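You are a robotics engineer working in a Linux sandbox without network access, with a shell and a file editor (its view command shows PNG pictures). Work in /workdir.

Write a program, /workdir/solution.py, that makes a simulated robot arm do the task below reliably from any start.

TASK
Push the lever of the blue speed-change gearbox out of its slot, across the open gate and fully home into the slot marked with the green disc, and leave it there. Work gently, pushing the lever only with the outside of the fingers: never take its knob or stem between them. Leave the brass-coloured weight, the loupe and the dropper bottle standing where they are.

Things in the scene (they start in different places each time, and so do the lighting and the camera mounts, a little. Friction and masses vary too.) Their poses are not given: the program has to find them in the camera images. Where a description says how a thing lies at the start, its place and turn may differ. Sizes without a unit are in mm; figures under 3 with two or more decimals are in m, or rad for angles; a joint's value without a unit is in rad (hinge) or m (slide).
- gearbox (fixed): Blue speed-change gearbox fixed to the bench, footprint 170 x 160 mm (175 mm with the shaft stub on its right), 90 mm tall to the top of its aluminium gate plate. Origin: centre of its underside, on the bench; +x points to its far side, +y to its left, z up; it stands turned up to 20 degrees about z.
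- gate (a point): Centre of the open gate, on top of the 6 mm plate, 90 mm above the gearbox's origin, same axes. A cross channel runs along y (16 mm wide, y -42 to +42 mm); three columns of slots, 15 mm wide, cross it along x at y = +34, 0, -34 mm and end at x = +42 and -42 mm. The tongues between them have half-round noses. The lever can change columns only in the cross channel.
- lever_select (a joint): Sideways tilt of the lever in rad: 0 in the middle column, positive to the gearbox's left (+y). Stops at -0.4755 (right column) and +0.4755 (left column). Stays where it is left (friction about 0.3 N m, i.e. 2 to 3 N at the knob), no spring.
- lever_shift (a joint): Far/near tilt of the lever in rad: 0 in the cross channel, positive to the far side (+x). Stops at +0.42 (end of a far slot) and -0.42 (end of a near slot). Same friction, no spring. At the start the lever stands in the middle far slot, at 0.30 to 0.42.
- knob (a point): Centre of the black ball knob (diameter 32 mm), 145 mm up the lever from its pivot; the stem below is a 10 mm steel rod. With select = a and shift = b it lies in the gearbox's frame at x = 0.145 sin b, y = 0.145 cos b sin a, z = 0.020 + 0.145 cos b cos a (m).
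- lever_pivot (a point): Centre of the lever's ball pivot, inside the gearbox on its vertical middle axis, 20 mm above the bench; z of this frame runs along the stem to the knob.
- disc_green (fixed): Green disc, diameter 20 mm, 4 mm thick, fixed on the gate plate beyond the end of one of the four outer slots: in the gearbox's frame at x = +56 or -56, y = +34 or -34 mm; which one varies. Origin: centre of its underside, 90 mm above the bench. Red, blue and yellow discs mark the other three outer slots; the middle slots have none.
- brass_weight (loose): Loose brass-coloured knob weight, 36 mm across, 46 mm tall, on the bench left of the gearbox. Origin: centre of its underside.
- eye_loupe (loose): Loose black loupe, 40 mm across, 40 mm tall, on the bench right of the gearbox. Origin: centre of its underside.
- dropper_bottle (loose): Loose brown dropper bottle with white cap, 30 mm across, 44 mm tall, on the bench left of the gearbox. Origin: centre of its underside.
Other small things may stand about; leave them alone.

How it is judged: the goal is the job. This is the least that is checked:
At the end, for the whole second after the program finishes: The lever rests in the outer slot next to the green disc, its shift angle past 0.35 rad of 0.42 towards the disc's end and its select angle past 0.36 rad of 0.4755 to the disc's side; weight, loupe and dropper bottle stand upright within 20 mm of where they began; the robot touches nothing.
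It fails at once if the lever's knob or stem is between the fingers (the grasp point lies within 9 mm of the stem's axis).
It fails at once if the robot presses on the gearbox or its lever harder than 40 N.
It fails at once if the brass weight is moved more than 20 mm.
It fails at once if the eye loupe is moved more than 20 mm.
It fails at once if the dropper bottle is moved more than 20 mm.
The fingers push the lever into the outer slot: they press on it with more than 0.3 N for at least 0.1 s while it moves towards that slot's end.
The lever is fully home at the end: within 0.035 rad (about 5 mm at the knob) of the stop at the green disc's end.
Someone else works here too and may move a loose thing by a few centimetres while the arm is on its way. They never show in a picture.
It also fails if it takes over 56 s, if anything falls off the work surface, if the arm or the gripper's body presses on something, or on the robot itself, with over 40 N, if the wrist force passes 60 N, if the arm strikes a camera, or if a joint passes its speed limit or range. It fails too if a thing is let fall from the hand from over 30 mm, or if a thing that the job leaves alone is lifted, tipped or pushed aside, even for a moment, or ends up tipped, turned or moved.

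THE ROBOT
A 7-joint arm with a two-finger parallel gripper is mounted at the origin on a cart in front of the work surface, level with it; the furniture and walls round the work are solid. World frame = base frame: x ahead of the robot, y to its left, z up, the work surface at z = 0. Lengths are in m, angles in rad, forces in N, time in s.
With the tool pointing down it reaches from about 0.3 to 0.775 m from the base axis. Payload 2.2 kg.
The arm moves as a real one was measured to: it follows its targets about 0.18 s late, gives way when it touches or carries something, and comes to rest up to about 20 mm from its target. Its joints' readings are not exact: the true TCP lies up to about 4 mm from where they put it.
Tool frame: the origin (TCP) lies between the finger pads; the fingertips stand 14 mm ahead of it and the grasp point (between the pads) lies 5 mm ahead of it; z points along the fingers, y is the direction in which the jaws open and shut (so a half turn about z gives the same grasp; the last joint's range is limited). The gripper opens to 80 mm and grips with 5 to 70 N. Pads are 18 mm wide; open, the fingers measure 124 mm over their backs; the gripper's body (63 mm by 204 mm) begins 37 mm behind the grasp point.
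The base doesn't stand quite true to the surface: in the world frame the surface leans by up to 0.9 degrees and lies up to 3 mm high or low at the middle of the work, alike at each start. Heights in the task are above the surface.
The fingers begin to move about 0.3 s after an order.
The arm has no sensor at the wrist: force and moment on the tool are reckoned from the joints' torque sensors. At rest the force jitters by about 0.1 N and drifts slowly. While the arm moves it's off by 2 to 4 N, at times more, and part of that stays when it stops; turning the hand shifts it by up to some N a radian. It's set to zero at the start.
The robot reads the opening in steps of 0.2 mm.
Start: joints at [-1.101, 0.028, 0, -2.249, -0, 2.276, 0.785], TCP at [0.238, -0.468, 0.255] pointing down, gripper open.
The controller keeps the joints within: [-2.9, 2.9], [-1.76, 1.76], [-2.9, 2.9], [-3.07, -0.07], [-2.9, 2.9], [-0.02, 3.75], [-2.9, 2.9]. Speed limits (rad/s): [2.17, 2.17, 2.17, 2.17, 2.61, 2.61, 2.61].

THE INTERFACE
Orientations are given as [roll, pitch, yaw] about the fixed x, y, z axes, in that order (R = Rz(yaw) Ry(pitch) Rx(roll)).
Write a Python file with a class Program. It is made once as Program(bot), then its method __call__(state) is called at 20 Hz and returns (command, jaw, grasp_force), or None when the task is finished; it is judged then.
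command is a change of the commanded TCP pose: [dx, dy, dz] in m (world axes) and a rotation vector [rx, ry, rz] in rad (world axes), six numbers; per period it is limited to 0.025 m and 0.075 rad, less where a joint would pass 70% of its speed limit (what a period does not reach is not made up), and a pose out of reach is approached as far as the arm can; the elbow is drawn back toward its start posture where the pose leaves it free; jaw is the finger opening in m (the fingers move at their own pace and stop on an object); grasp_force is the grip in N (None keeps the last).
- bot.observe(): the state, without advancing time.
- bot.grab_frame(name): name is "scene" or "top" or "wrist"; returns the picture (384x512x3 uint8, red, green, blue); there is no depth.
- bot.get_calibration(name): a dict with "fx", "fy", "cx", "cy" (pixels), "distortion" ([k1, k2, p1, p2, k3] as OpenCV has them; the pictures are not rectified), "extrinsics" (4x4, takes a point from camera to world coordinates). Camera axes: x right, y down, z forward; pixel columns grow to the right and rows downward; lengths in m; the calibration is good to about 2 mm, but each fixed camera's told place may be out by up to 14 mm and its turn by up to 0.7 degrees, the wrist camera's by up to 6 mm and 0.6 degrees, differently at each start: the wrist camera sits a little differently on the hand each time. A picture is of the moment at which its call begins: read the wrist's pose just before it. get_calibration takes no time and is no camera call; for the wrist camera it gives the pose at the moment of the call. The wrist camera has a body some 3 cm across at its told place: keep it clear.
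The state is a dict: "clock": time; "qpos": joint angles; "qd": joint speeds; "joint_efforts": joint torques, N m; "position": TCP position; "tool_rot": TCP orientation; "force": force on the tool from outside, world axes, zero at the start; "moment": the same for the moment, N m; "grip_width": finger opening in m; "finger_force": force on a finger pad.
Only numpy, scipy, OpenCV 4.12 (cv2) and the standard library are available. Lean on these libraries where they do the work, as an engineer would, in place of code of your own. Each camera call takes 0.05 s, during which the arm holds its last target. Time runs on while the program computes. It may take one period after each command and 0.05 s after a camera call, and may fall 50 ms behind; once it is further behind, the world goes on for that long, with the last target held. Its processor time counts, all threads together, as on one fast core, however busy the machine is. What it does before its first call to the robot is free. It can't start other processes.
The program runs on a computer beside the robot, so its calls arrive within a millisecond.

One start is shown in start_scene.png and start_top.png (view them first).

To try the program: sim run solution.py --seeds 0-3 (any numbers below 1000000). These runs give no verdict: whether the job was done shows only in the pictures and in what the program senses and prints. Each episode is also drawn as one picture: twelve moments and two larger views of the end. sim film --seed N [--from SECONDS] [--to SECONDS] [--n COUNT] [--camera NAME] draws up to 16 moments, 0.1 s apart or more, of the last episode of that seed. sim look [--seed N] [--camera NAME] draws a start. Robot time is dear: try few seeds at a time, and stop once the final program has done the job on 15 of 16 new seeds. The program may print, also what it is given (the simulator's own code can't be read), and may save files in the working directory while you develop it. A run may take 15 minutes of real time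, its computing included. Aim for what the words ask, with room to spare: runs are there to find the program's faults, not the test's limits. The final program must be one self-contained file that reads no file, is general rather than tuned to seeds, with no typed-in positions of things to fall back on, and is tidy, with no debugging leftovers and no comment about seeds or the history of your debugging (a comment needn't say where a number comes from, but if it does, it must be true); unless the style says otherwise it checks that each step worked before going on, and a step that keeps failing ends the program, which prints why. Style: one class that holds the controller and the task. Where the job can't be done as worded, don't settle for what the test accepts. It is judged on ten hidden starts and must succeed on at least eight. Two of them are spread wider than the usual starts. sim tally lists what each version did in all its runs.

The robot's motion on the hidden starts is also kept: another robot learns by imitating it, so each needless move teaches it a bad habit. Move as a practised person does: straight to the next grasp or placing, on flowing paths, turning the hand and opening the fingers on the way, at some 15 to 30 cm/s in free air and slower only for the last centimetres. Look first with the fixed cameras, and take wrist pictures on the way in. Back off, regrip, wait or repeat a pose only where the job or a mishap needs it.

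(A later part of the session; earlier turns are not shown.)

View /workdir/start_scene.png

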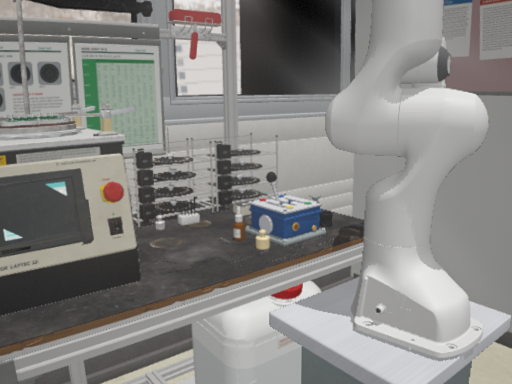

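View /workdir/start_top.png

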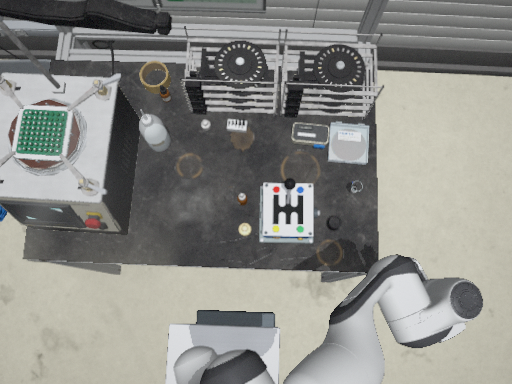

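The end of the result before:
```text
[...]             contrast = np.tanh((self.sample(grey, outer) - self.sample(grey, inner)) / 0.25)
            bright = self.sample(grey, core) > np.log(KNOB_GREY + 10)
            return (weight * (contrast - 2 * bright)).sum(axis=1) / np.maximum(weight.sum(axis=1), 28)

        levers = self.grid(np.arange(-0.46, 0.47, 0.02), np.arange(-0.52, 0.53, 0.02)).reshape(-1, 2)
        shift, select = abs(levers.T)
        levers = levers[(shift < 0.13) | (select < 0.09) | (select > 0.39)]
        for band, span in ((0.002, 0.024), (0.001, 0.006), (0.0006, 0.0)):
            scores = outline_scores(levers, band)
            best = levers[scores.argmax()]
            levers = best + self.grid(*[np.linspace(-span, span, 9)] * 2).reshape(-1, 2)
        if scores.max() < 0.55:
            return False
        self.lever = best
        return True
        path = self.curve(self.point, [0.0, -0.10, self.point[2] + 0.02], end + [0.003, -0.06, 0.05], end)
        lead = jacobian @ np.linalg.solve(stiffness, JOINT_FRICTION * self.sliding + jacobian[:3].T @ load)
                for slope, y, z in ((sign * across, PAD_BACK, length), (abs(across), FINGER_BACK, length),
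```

```bash
cd /workdir; python3 - <<'E'
s=open('solution.py').read()
def rep(a,b):
    global s
    assert s.count(a)==1,a
    s=s.replace(a,b)
rep('# the black knob is never brighter than this','# grey levels above this count against a patch being the black knob')
rep('''self.point[2] + 0.02], end + [0.003''','''self.point[2] + 0.02],
                          end + [0.003''')
rep('''        lead = jacobian @ np.linalg.solve(stiffness, JOINT_FRICTION * self.sliding + jacobian[:3].T @ load)
''','''        torque = JOINT_FRICTION * self.sliding + jacobian[:3].T @ load
        lead = jacobian @ np.linalg.solve(stiffness, torque)
''')
rep('''length), (abs(across), FINGER_BACK''','''length),
                                    (abs(across), FINGER_BACK''')
rep('''        jacobian = self.jacobian()
''','''        # The target leads the pose by what the soft arm gives way under friction and the push.
        jacobian = self.jacobian()
''')
rep('''        clock = self.state["clock"]
        elapsed = min(clock - self.trail''','''        # What is left is trimmed out against where the arm should be by now.
        clock = self.state["clock"]
        elapsed = min(clock - self.trail''')
open('solution.py','w').write(s)
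E
sim run solution.py --seeds 1000-1007
```

```text
seed 1000: ran (11.35 s)
  peaks (forces smoothed over 0.04 s; joint_speed as a share of its limit): {'wrist_N': 3.99, 'joint_speed': 0.44}
  printed:
    The lever is home: shift -0.418, select 0.474 rad.
seed 1001: ran (11.4 s)
  peaks (forces smoothed over 0.04 s; joint_speed as a share of its limit): {'wrist_N': 3.9, 'joint_speed': 0.27}
  printed:
    The lever is home: shift -0.418, select 0.474 rad.
seed 1002: ran (11.3 s)
  peaks (forces smoothed over 0.04 s; joint_speed as a share of its limit): {'wrist_N': 4.79, 'joint_speed': 0.38}
  printed:
    The lever is home: shift -0.418, select -0.480 rad.
seed 1003: ran (11.5 s)
  peaks (forces smoothed over 0.04 s; joint_speed as a share of its limit): {'wrist_N': 7.16, 'joint_speed': 0.33}
  printed:
    The lever is home: shift 0.420, select -0.480 rad.
seed 1004: ran (11.05 s)
  peaks (forces smoothed over 0.04 s; joint_speed as a share of its limit): {'wrist_N': 7.1, 'joint_speed': 0.43}
  printed:
    The lever is home: shift 0.420, select 0.479 rad.
seed 1005: ran (11.65 s)
  peaks (forces smoothed over 0.04 s; joint_speed as a share of its limit): {'wrist_N': 4.48, 'joint_speed': 0.33}
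  printed:
    The lever is home: shift -0.414, select -0.483 rad.
seed 1006: ran (11.85 s)
  peaks (forces smoothed over 0.04 s; joint_speed as a share of its limit): {'wrist_N': 6.87, 'joint_speed': 0.42}
  printed:
    The lever is home: shift 0.433, select -0.477 rad.
seed 1007: ran (11.7 s)
  peaks (forces smoothed over 0.04 s; joint_speed as a share of its limit): {'wrist_N': 6.32, 'joint_speed': 0.65}
  printed:
    The lever is home: shift 0.419, select 0.473 rad.
seed 1000 drawn, picture: /workdir/pics/film_27_1000.png
seed 1001 drawn, picture: /workdir/pics/film_27_1001.png
seed 1002 drawn, picture: /workdir/pics/film_27_1002.png
seed 1003 drawn, picture: /workdir/pics/film_27_1003.png
seed 1004 drawn, picture: /workdir/pics/film_27_1004.png
seed 1005 drawn, picture: /workdir/pics/film_27_1005.png
seed 1006 drawn, picture: /workdir/pics/film_27_1006.png
seed 1007 drawn, picture: /workdir/pics/film_27_1007.png
8 run
```

```bash
cd /workdir; sim run solution.py --seeds 1008-1015 | grep -v drawn; python3 -c "
import cv2,glob,numpy as np
fs=sorted(glob.glob('pics/film_*_10[01]?.png'),key=lambda f:f[-8:])
t=[]
for f in fs:
    im=cv2.resize(cv2.imread(f)[675:,:600],(400,300),interpolation=cv2.INTER_AREA);cv2.putText(im,f[-8:-4],(300,25),0,.8,(0,255,255),2);t.append(im)
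cv2.imwrite('v.png',np.vstack([np.hstack(t[i:i+4]) for i in range(0,16,4)]))"
```

View /workdir/v.png

View /workdir/pics/film_27_1007.png

```text
seed 1008: ran (12.1 s)
  peaks (forces smoothed over 0.04 s; joint_speed as a share of its limit): {'wrist_N': 6.57, 'joint_speed': 0.29}
  printed:
    The lever is home: shift 0.419, select -0.483 rad.
seed 1009: ran (11.75 s)
  peaks (forces smoothed over 0.04 s; joint_speed as a share of its limit): {'wrist_N': 6.85, 'joint_speed': 0.41}
  printed:
    The lever is home: shift 0.420, select -0.483 rad.
seed 1010: ran (11.4 s)
  peaks (forces smoothed over 0.04 s; joint_speed as a share of its limit): {'wrist_N': 8.09, 'joint_speed': 0.28}
  printed:
    The lever is home: shift 0.417, select 0.474 rad.
seed 1011: ran (11.3 s)
  peaks (forces smoothed over 0.04 s; joint_speed as a share of its limit): {'wrist_N': 7.11, 'joint_speed': 0.42}
  printed:
    The lever is home: shift 0.419, select -0.481 rad.
seed 1012: ran (11.7 s)
  peaks (forces smoothed over 0.04 s; joint_speed as a share of its limit): {'wrist_N': 3.61, 'joint_speed': 0.3}
  printed:
    The lever is home: shift -0.420, select 0.479 rad.
seed 1013: ran (11.4 s)
  peaks (forces smoothed over 0.04 s; joint_speed as a share of its limit): {'wrist_N': 3.8, 'joint_speed': 0.39}
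  printed:
    The lever is home: shift -0.417, select -0.480 rad.
seed 1014: ran (11.7 s)
  peaks (forces smoothed over 0.04 s; joint_speed as a share of its limit): {'wrist_N': 7.18, 'joint_speed': 0.34}
  printed:
    The lever is home: shift 0.420, select -0.484 rad.
seed 1015: ran (14.95 s)
  peaks (forces smoothed over 0.04 s; joint_speed as a share of its limit): {'wrist_N': 4.6, 'joint_speed': 0.47}
  printed:
    The lever is home: shift -0.417, select -0.478 rad.
8 run
```

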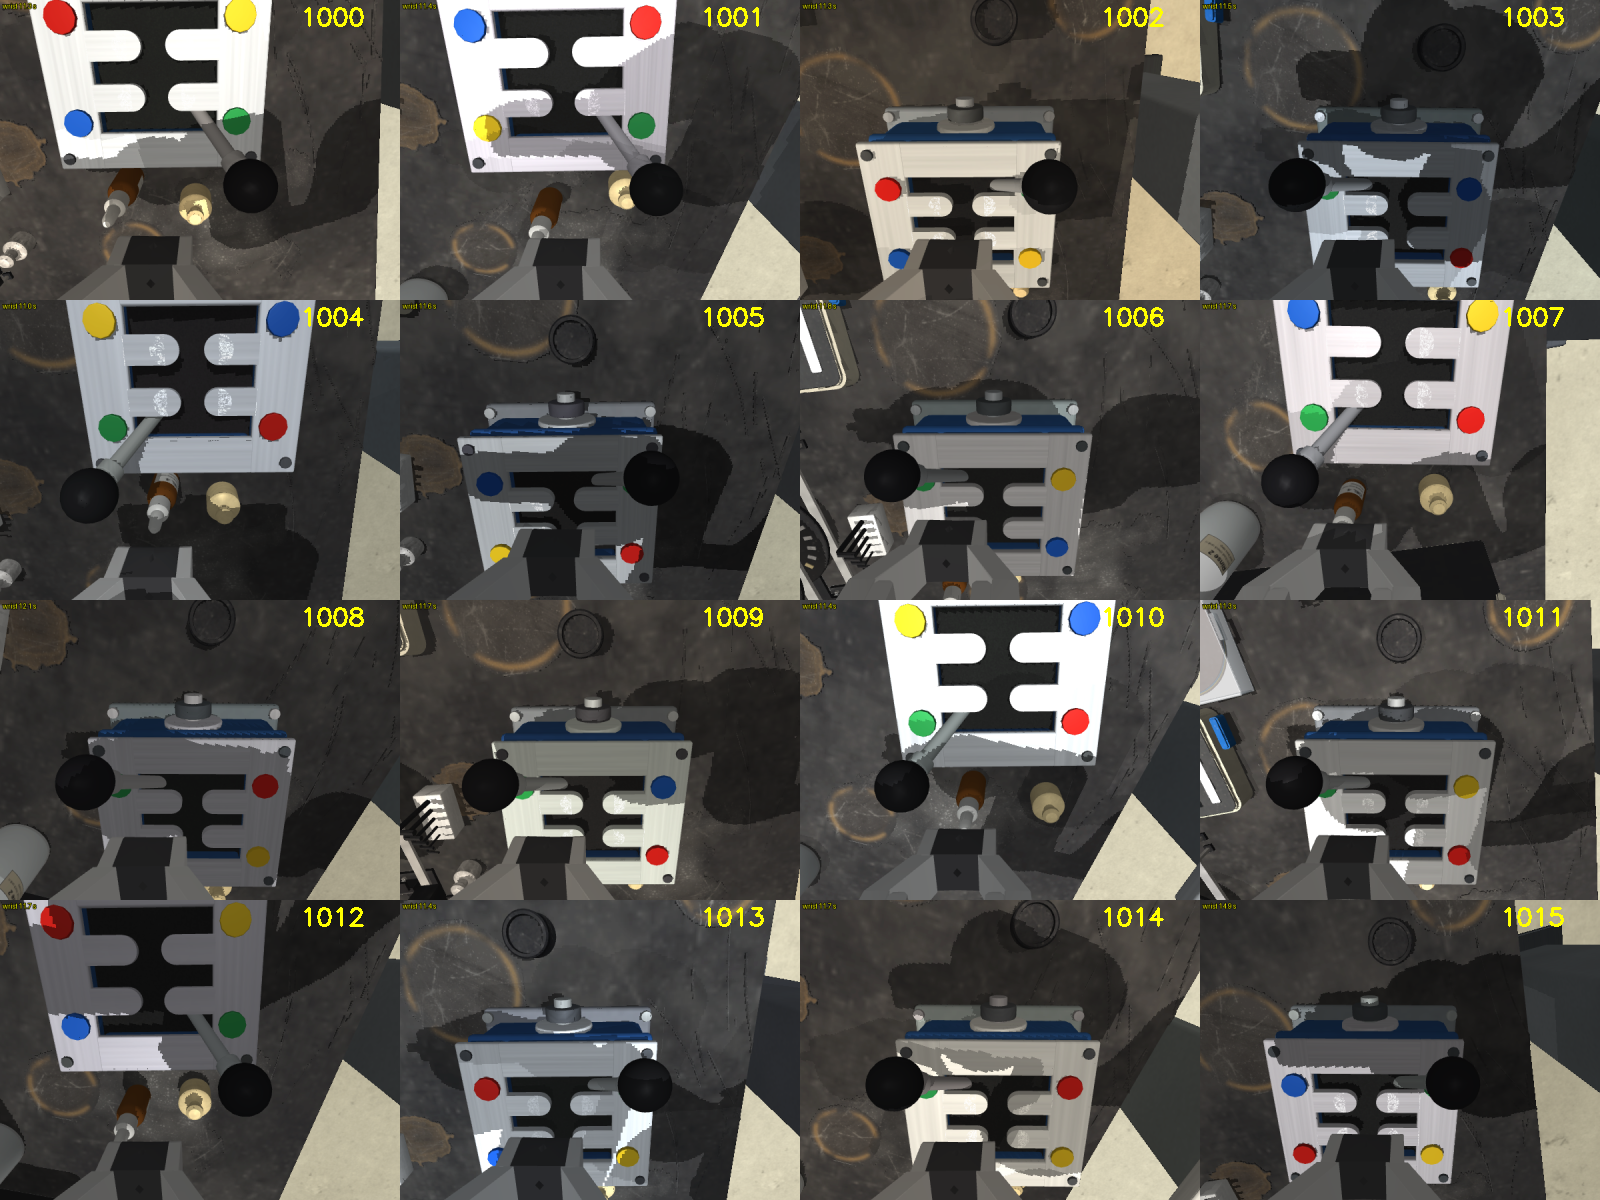

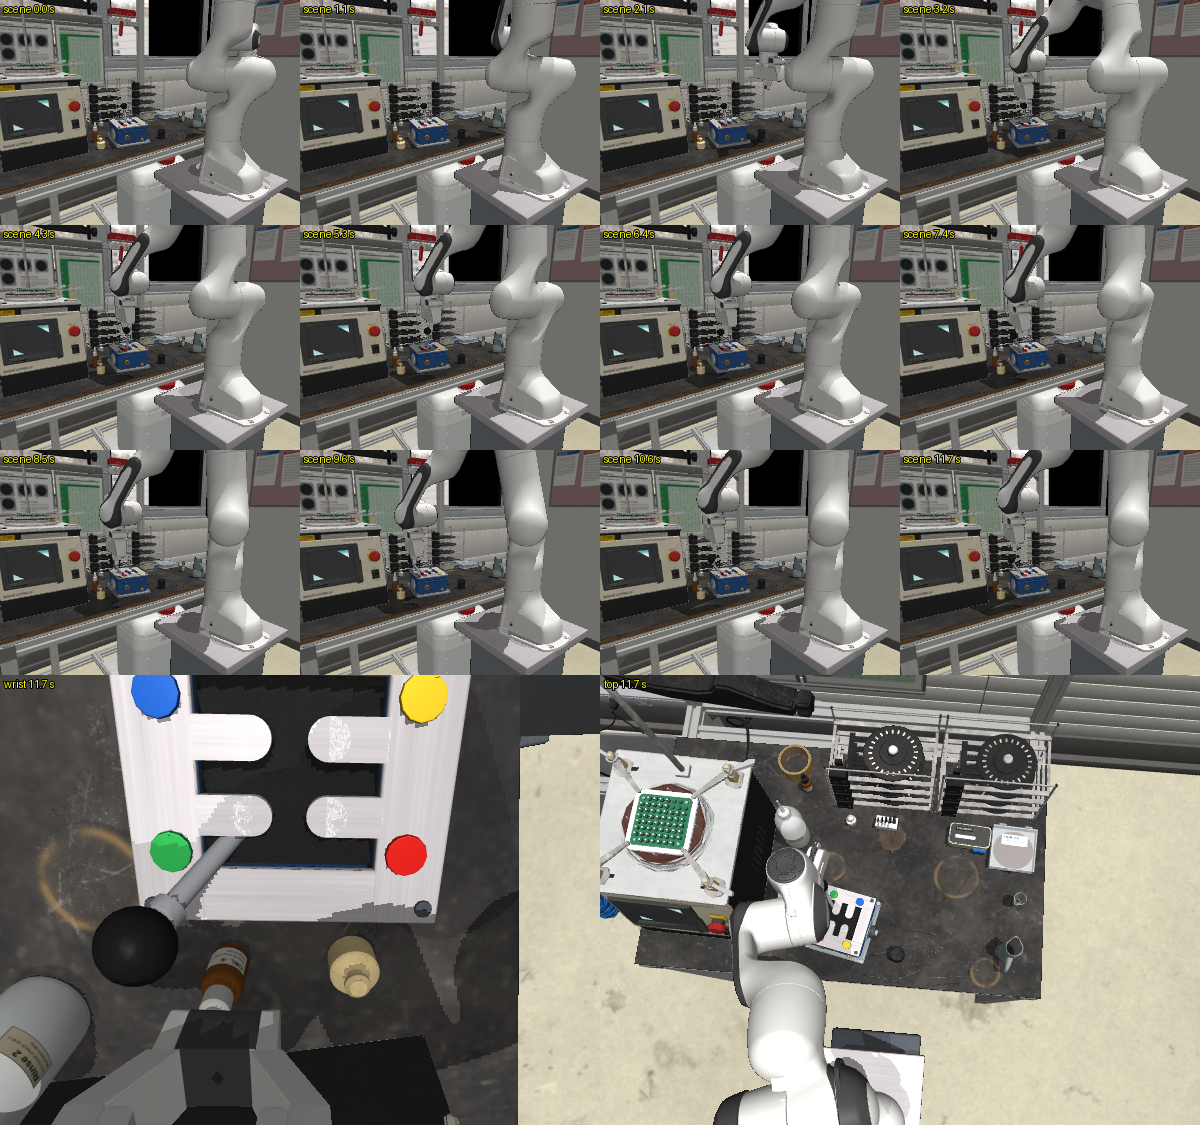

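```bash
cd /workdir; sed 's/^        if scores.max() < 0.55:/        self.score = scores.max(); self.best = best\n&/' solution.py | cat - devtail.py > dev.py; sim run dev.py --seeds 1015; f=$(ls -t d/r_* | head -1); python3 show.py x $f; python3 clr.py $f
```

View /workdir/v.png

```text
seed 1015: ran (15.0 s, 0.05 s of it while the program computed)
  peaks (forces smoothed over 0.04 s; joint_speed as a share of its limit): {'wrist_N': 4.6, 'joint_speed': 0.47}
  printed:
    push 0 -1.0 t 2.70-4.00 [0.42 0.  ] -> [0.011 0.   ] dF max 6.8
    push 1 -1.0 t 5.10-6.55 [-0.006 -0.001] -> [-0.006 -0.476] dF max 4.7
    push 0 -1.0 t 11.35-12.70 [-0.006 -0.482] -> [-0.411 -0.476] dF max 4.5
    The lever is home: shift -0.417, select -0.478 rad.
    d/r_491_-143.pkl
    box [ 0.4913 -0.1436 -0.0011 -0.019   0.0025 -0.3037] mount [ 0.     -0.0053  0.0007] ('red', 'blue', 'yellow', 'green') cpu [0.032, 0.049, 0.062]
seed 1015 drawn, picture: /workdir/pics/film_36_1015.png
1 run
d/r_491_-143.pkl ext 0.692 axis 0.023 [-2, -4, -2, 4, 13, 18, 17, 17, 16, 15] [1, 1, 1, 2, 7, 14, 17, 18, 17, 15]
```

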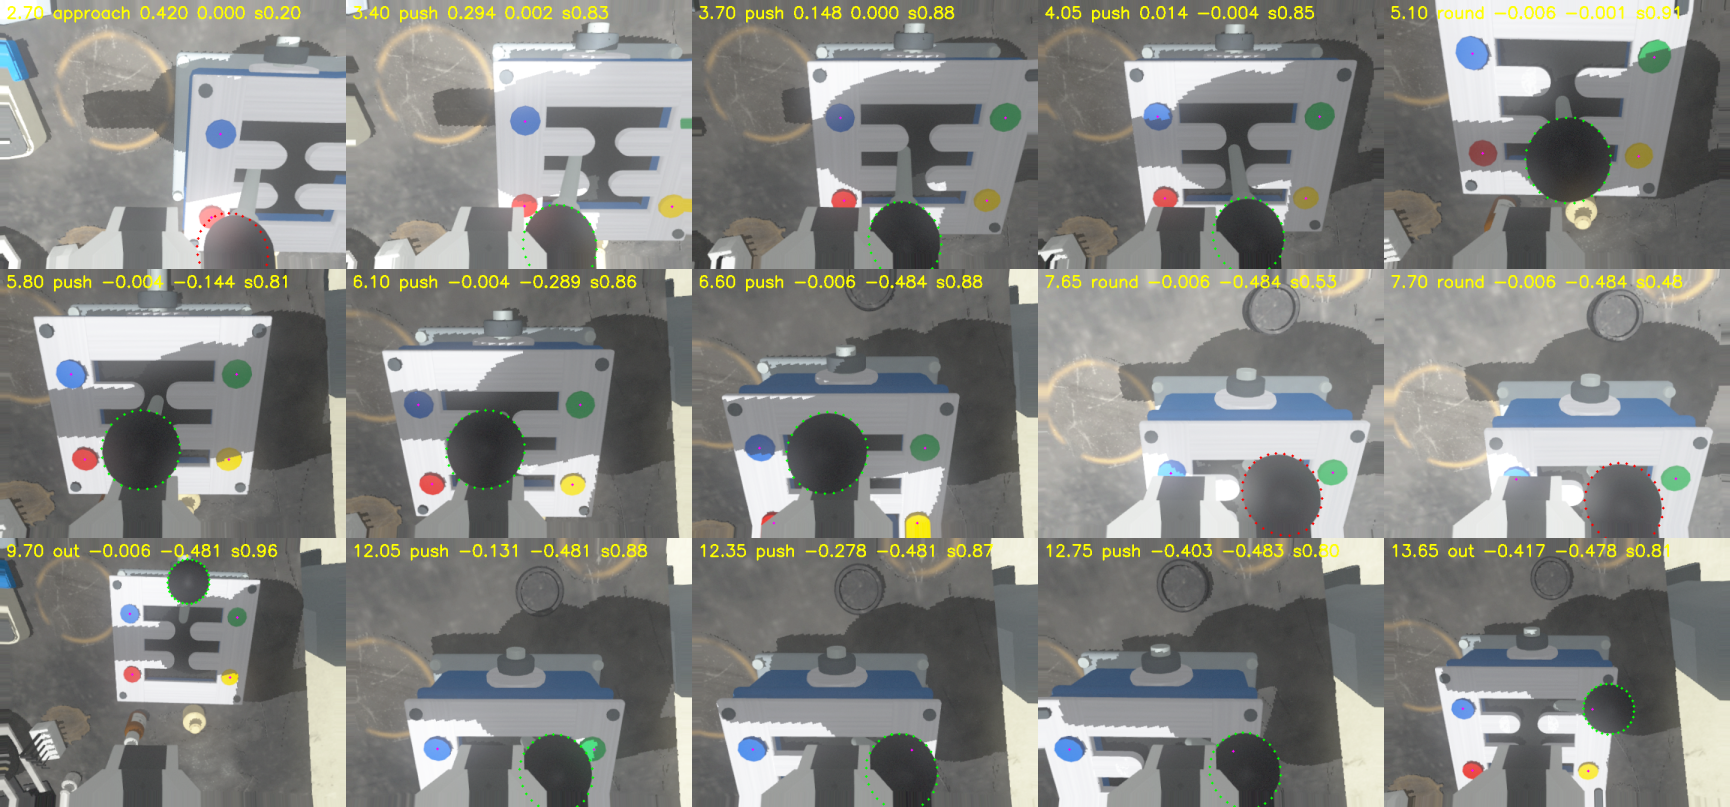

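```bash
cd /workdir; python3 - <<'E'
s=open('solution.py').read()
def rep(a,b):
    global s
    assert s.count(a)==1,a
    s=s.replace(a,b)
rep("KNOB_GREY = 80  # grey levels above this count against a patch being the black knob","KNOB_SHADE = 0.6  # pixels above this share of a picture's highlights count against being the knob")
rep("> np.log(KNOB_GREY + 10)","> too_bright")
rep("        angles = np.linspace(0, 2","        too_bright = np.percentile(grey[::4, ::4], 98) + np.log(KNOB_SHADE)\n        angles = np.linspace(0, 2")
open('solution.py','w').write(s)
E
sed 's/^        if scores.max() < 0.55:/        self.score = scores.max(); self.best = best\n&/' solution.py > sdev.py
cat > t13.py <<'E'
import glob,pickle,numpy as np,sdev as S,os
np.set_printoptions(precision=2,suppress=True,linewidth=200)
fs=sorted(glob.glob('d/r_*'),key=os.path.getmtime);D=[pickle.load(open(f,'rb')) for f in fs]
for sh in(.45,.52,.6,.7):
  S.KNOB_SHADE=sh;pos=[];neg=[];moved=0
  for n,(f,d) in enumerate(zip(fs,D)):
    for l in d['looks']:
        p=S.Program(None);p.box=l['box'].copy();p.refine_gearbox=lambda v:0;p.picture=lambda n:l['view'];p.read_lever()
        good=(n>1 and l['ok'] and l['score']>.55) or '491_-143' in f
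        hidden=n==0 or (not l['ok'] and '491_-143' not in f) or (n>1 and l['score']<.5 and not good)
        if good: pos.append(p.score);moved+=l['ok'] and abs(p.best-l['lever']).max()>.015
        elif hidden: neg.append(p.score)
  print(sh,len(pos),np.sort(pos)[:8],len(neg),np.sort(neg)[-8:],moved)
E
python3 t13.py
```

```text
0.45 149 [0.63 0.63 0.63 0.64 0.66 0.7  0.7  0.73] 32 [0.32 0.33 0.33 0.34 0.35 0.4  0.41 0.43] 0
0.52 149 [0.63 0.63 0.63 0.64 0.66 0.7  0.7  0.73] 32 [0.32 0.34 0.35 0.37 0.39 0.4  0.43 0.48] 0
0.6 149 [0.63 0.63 0.63 0.64 0.66 0.68 0.7  0.7 ] 32 [0.36 0.37 0.38 0.41 0.41 0.43 0.44 0.48] 1
0.7 149 [0.63 0.63 0.63 0.64 0.66 0.68 0.7  0.7 ] 32 [0.37 0.38 0.39 0.41 0.41 0.43 0.44 0.48] 1
```

```bash
cd /workdir; sed -i 's/^KNOB_SHADE = 0.6 /KNOB_SHADE = 0.5 /' solution.py; sim run solution.py --seeds 2000-2015 | grep -v drawn | paste - - - - | sed 's/(forces.*limit)//; s/printed://'; python3 -c "
import cv2,glob,numpy as np
fs=sorted(glob.glob('pics/film_*_20[01]?.png'),key=lambda f:f[-8:])
for name,sl in(('v.png',slice(0,600)),('v2.png',slice(600,1200))):
  t=[]
  for f in fs:
    im=cv2.imread(f)[675:,sl]
    if name=='v2.png': im=im[90:330,160:480]
    im=cv2.resize(im,(400,300),interpolation=cv2.INTER_AREA);cv2.putText(im,f[-8:-4],(300,25),0,.8,(0,255,255),2);t.append(im)
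  cv2.imwrite(name,np.vstack([np.hstack(t[i:i+4]) for i in range(0,16,4)]))"; sim tally | tail -8
```

View /workdir/v.png

View /workdir/v2.png

```text
seed 2000: ran (11.55 s)	  peaks : {'wrist_N': 6.84, 'joint_speed': 0.34}	  	    The lever is home: shift 0.419, select -0.483 rad.
seed 2001: ran (11.8 s)	  peaks : {'wrist_N': 4.09, 'joint_speed': 0.26}	  	    The lever is home: shift -0.417, select 0.477 rad.
seed 2002: ran (11.45 s)	  peaks : {'wrist_N': 6.04, 'joint_speed': 0.45}	  	    The lever is home: shift 0.416, select 0.473 rad.
seed 2003: ran (11.9 s)	  peaks : {'wrist_N': 3.78, 'joint_speed': 0.32}	  	    The lever is home: shift -0.418, select 0.477 rad.
seed 2004: ran (11.35 s)	  peaks : {'wrist_N': 3.8, 'joint_speed': 0.32}	  	    The lever is home: shift -0.421, select 0.477 rad.
seed 2005: ran (11.15 s)	  peaks : {'wrist_N': 3.75, 'joint_speed': 0.29}	  	    The lever is home: shift -0.418, select 0.473 rad.
seed 2006: ran (11.75 s)	  peaks : {'wrist_N': 7.1, 'joint_speed': 0.4}	  	    The lever is home: shift 0.420, select -0.483 rad.
seed 2007: ran (11.3 s)	  peaks : {'wrist_N': 6.27, 'joint_speed': 0.31}	  	    The lever is home: shift 0.422, select -0.483 rad.
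seed 2008: ran (11.6 s)	  peaks : {'wrist_N': 7.56, 'joint_speed': 0.47}	  	    The lever is home: shift 0.420, select -0.486 rad.
seed 2009: ran (11.05 s)	  peaks : {'wrist_N': 3.68, 'joint_speed': 0.44}	  	    The lever is home: shift -0.418, select 0.476 rad.
seed 2010: ran (11.7 s)	  peaks : {'wrist_N': 4.26, 'joint_speed': 0.43}	  	    The lever is home: shift -0.418, select -0.481 rad.
seed 2011: ran (11.25 s)	  peaks : {'wrist_N': 7.33, 'joint_speed': 0.44}	  	    The lever is home: shift 0.417, select 0.474 rad.
seed 2012: ran (11.45 s)	  peaks : {'wrist_N': 4.61, 'joint_speed': 0.38}	  	    The lever is home: shift -0.420, select 0.477 rad.
seed 2013: ran (11.45 s)	  peaks : {'wrist_N': 3.92, 'joint_speed': 0.27}	  	    The lever is home: shift -0.420, select 0.474 rad.
seed 2014: ran (11.85 s)	  peaks : {'wrist_N': 3.82, 'joint_speed': 0.37}	  	    The lever is home: shift -0.421, select -0.475 rad.
seed 2015: ran (11.9 s)	  peaks : {'wrist_N': 6.01, 'joint_speed': 0.27}	  	    The lever is home: shift 0.434, select -0.478 rad.
16 run			
version 5, dev.py: 1 runs, on seeds 0; peak wrist force 7 N, highest fall 0 mm, largest shift of a thing to be left alone 0 mm
version 6, dev.py: 4 runs, on seeds 7-8,13,16; peak wrist force 13 N, highest fall 0 mm, largest shift of a thing to be left alone 0 mm
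version 7, dev.py: 3 runs, on seeds 2,16,26; peak wrist force 12 N, highest fall 0 mm, largest shift of a thing to be left alone 0 mm
version 8, dev.py: 3 runs, on seeds 16,54,56; peak wrist force 19 N, highest fall 0 mm, largest shift of a thing to be left alone 0 mm
version 9, dev.py: 3 runs, on seeds 11,16,54; peak wrist force 4 N, highest fall 0 mm, largest shift of a thing to be left alone 0 mm
version 10, solution.py: 16 runs, on seeds 1000-1015; peak wrist force 8 N, highest fall 0 mm, largest shift of a thing to be left alone 0 mm
version 11, dev.py: 1 runs, on seeds 1015; peak wrist force 5 N, highest fall 0 mm, largest shift of a thing to be left alone 0 mm
version 12, solution.py as it stands: 16 runs, on seeds 2000-2015; peak wrist force 8 N, highest fall 0 mm, largest shift of a thing to be left alone 0 mm
```

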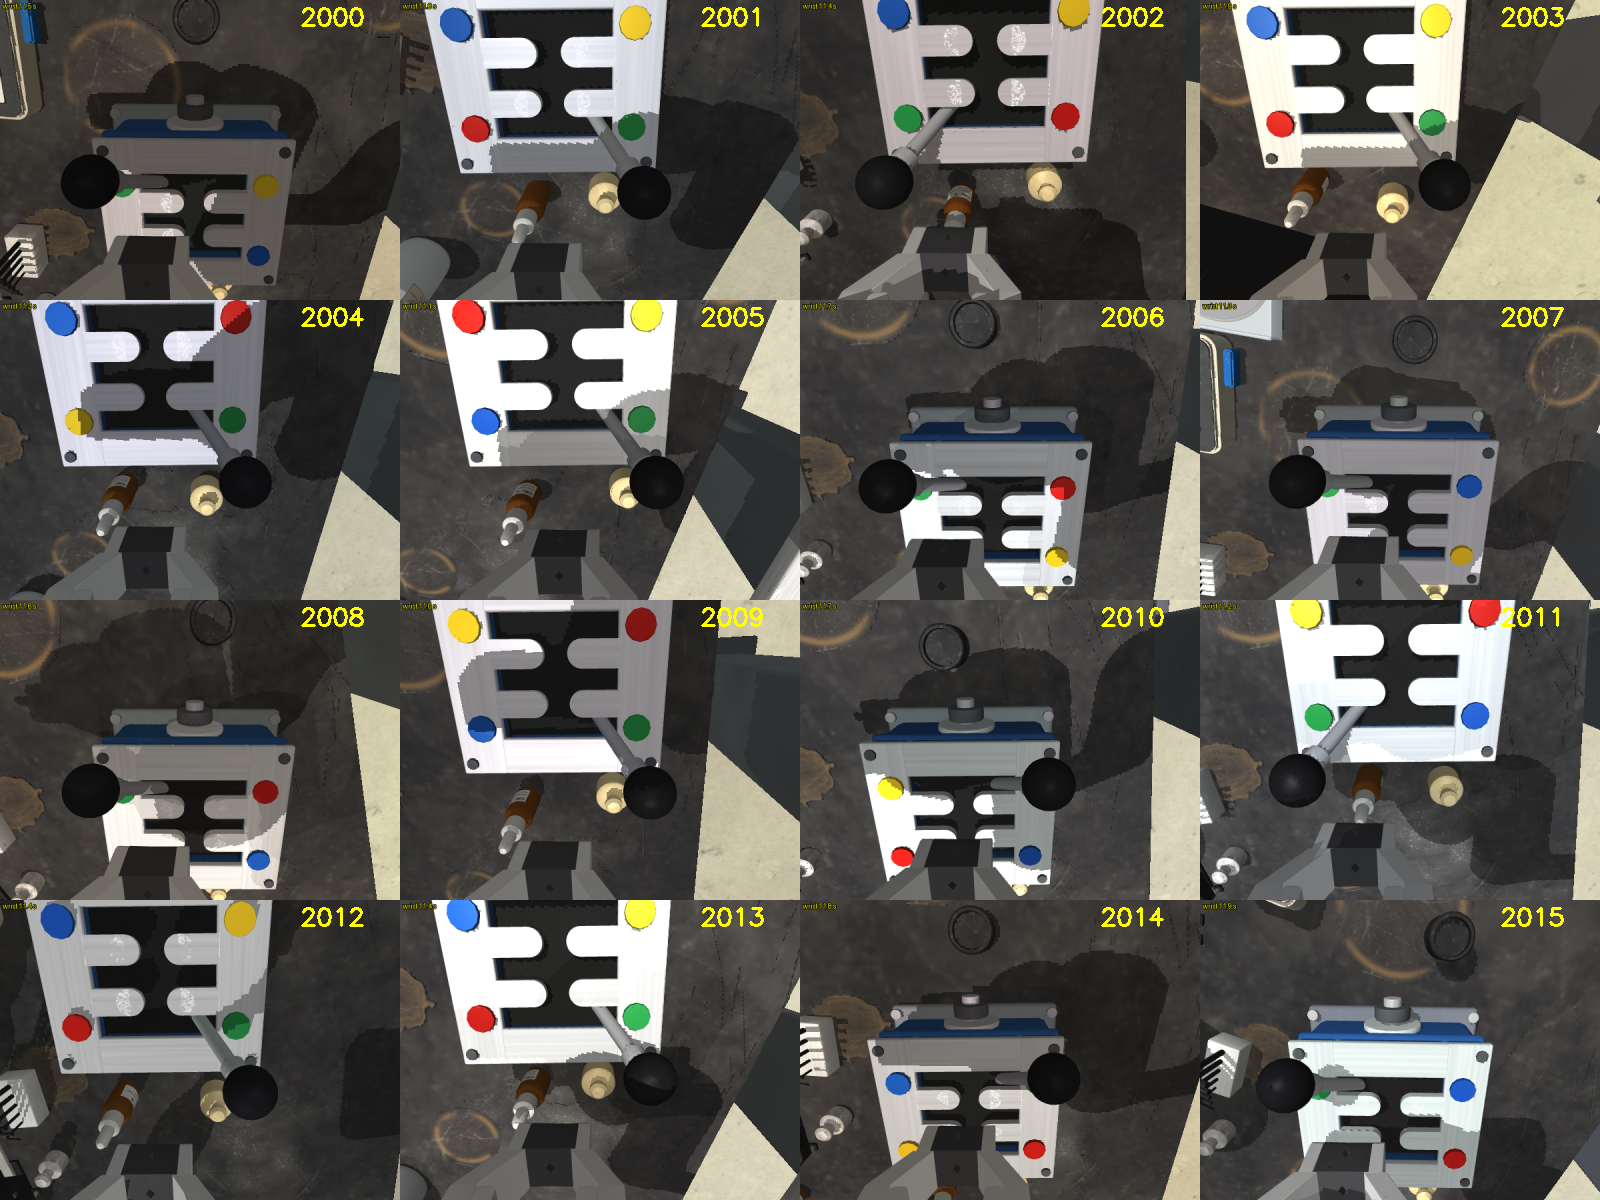

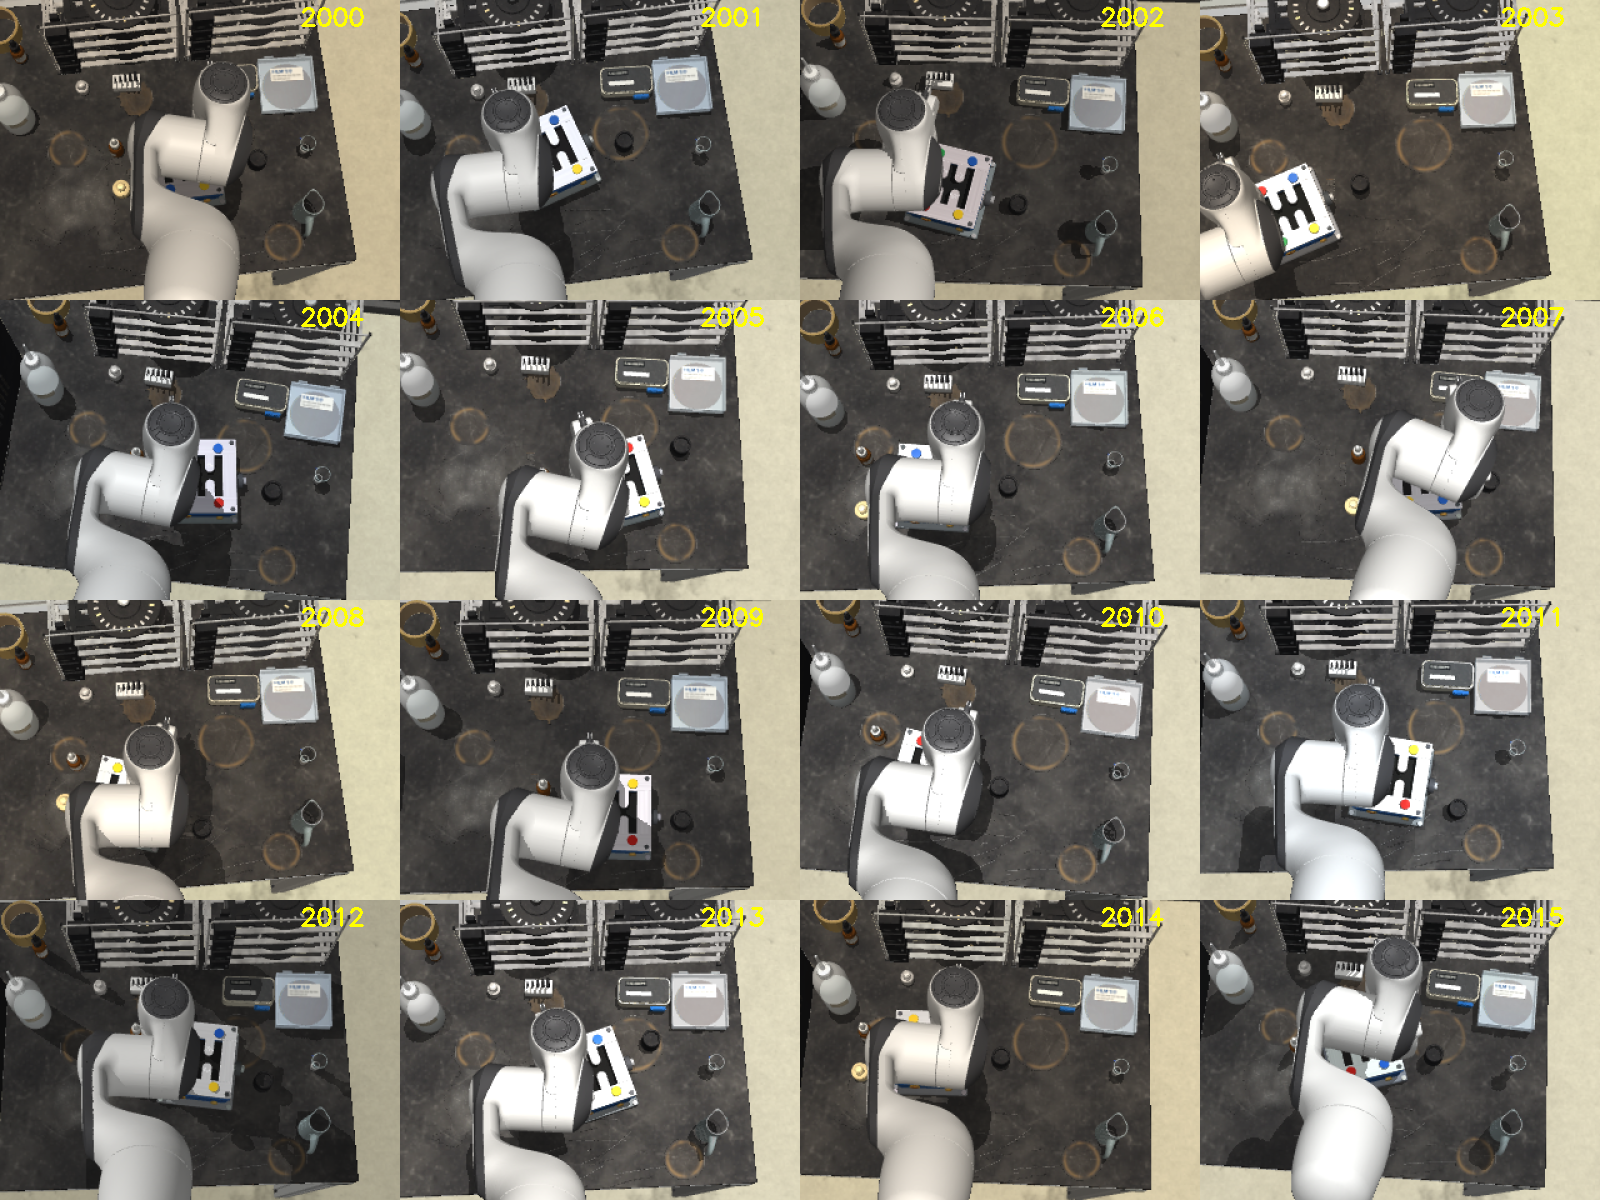

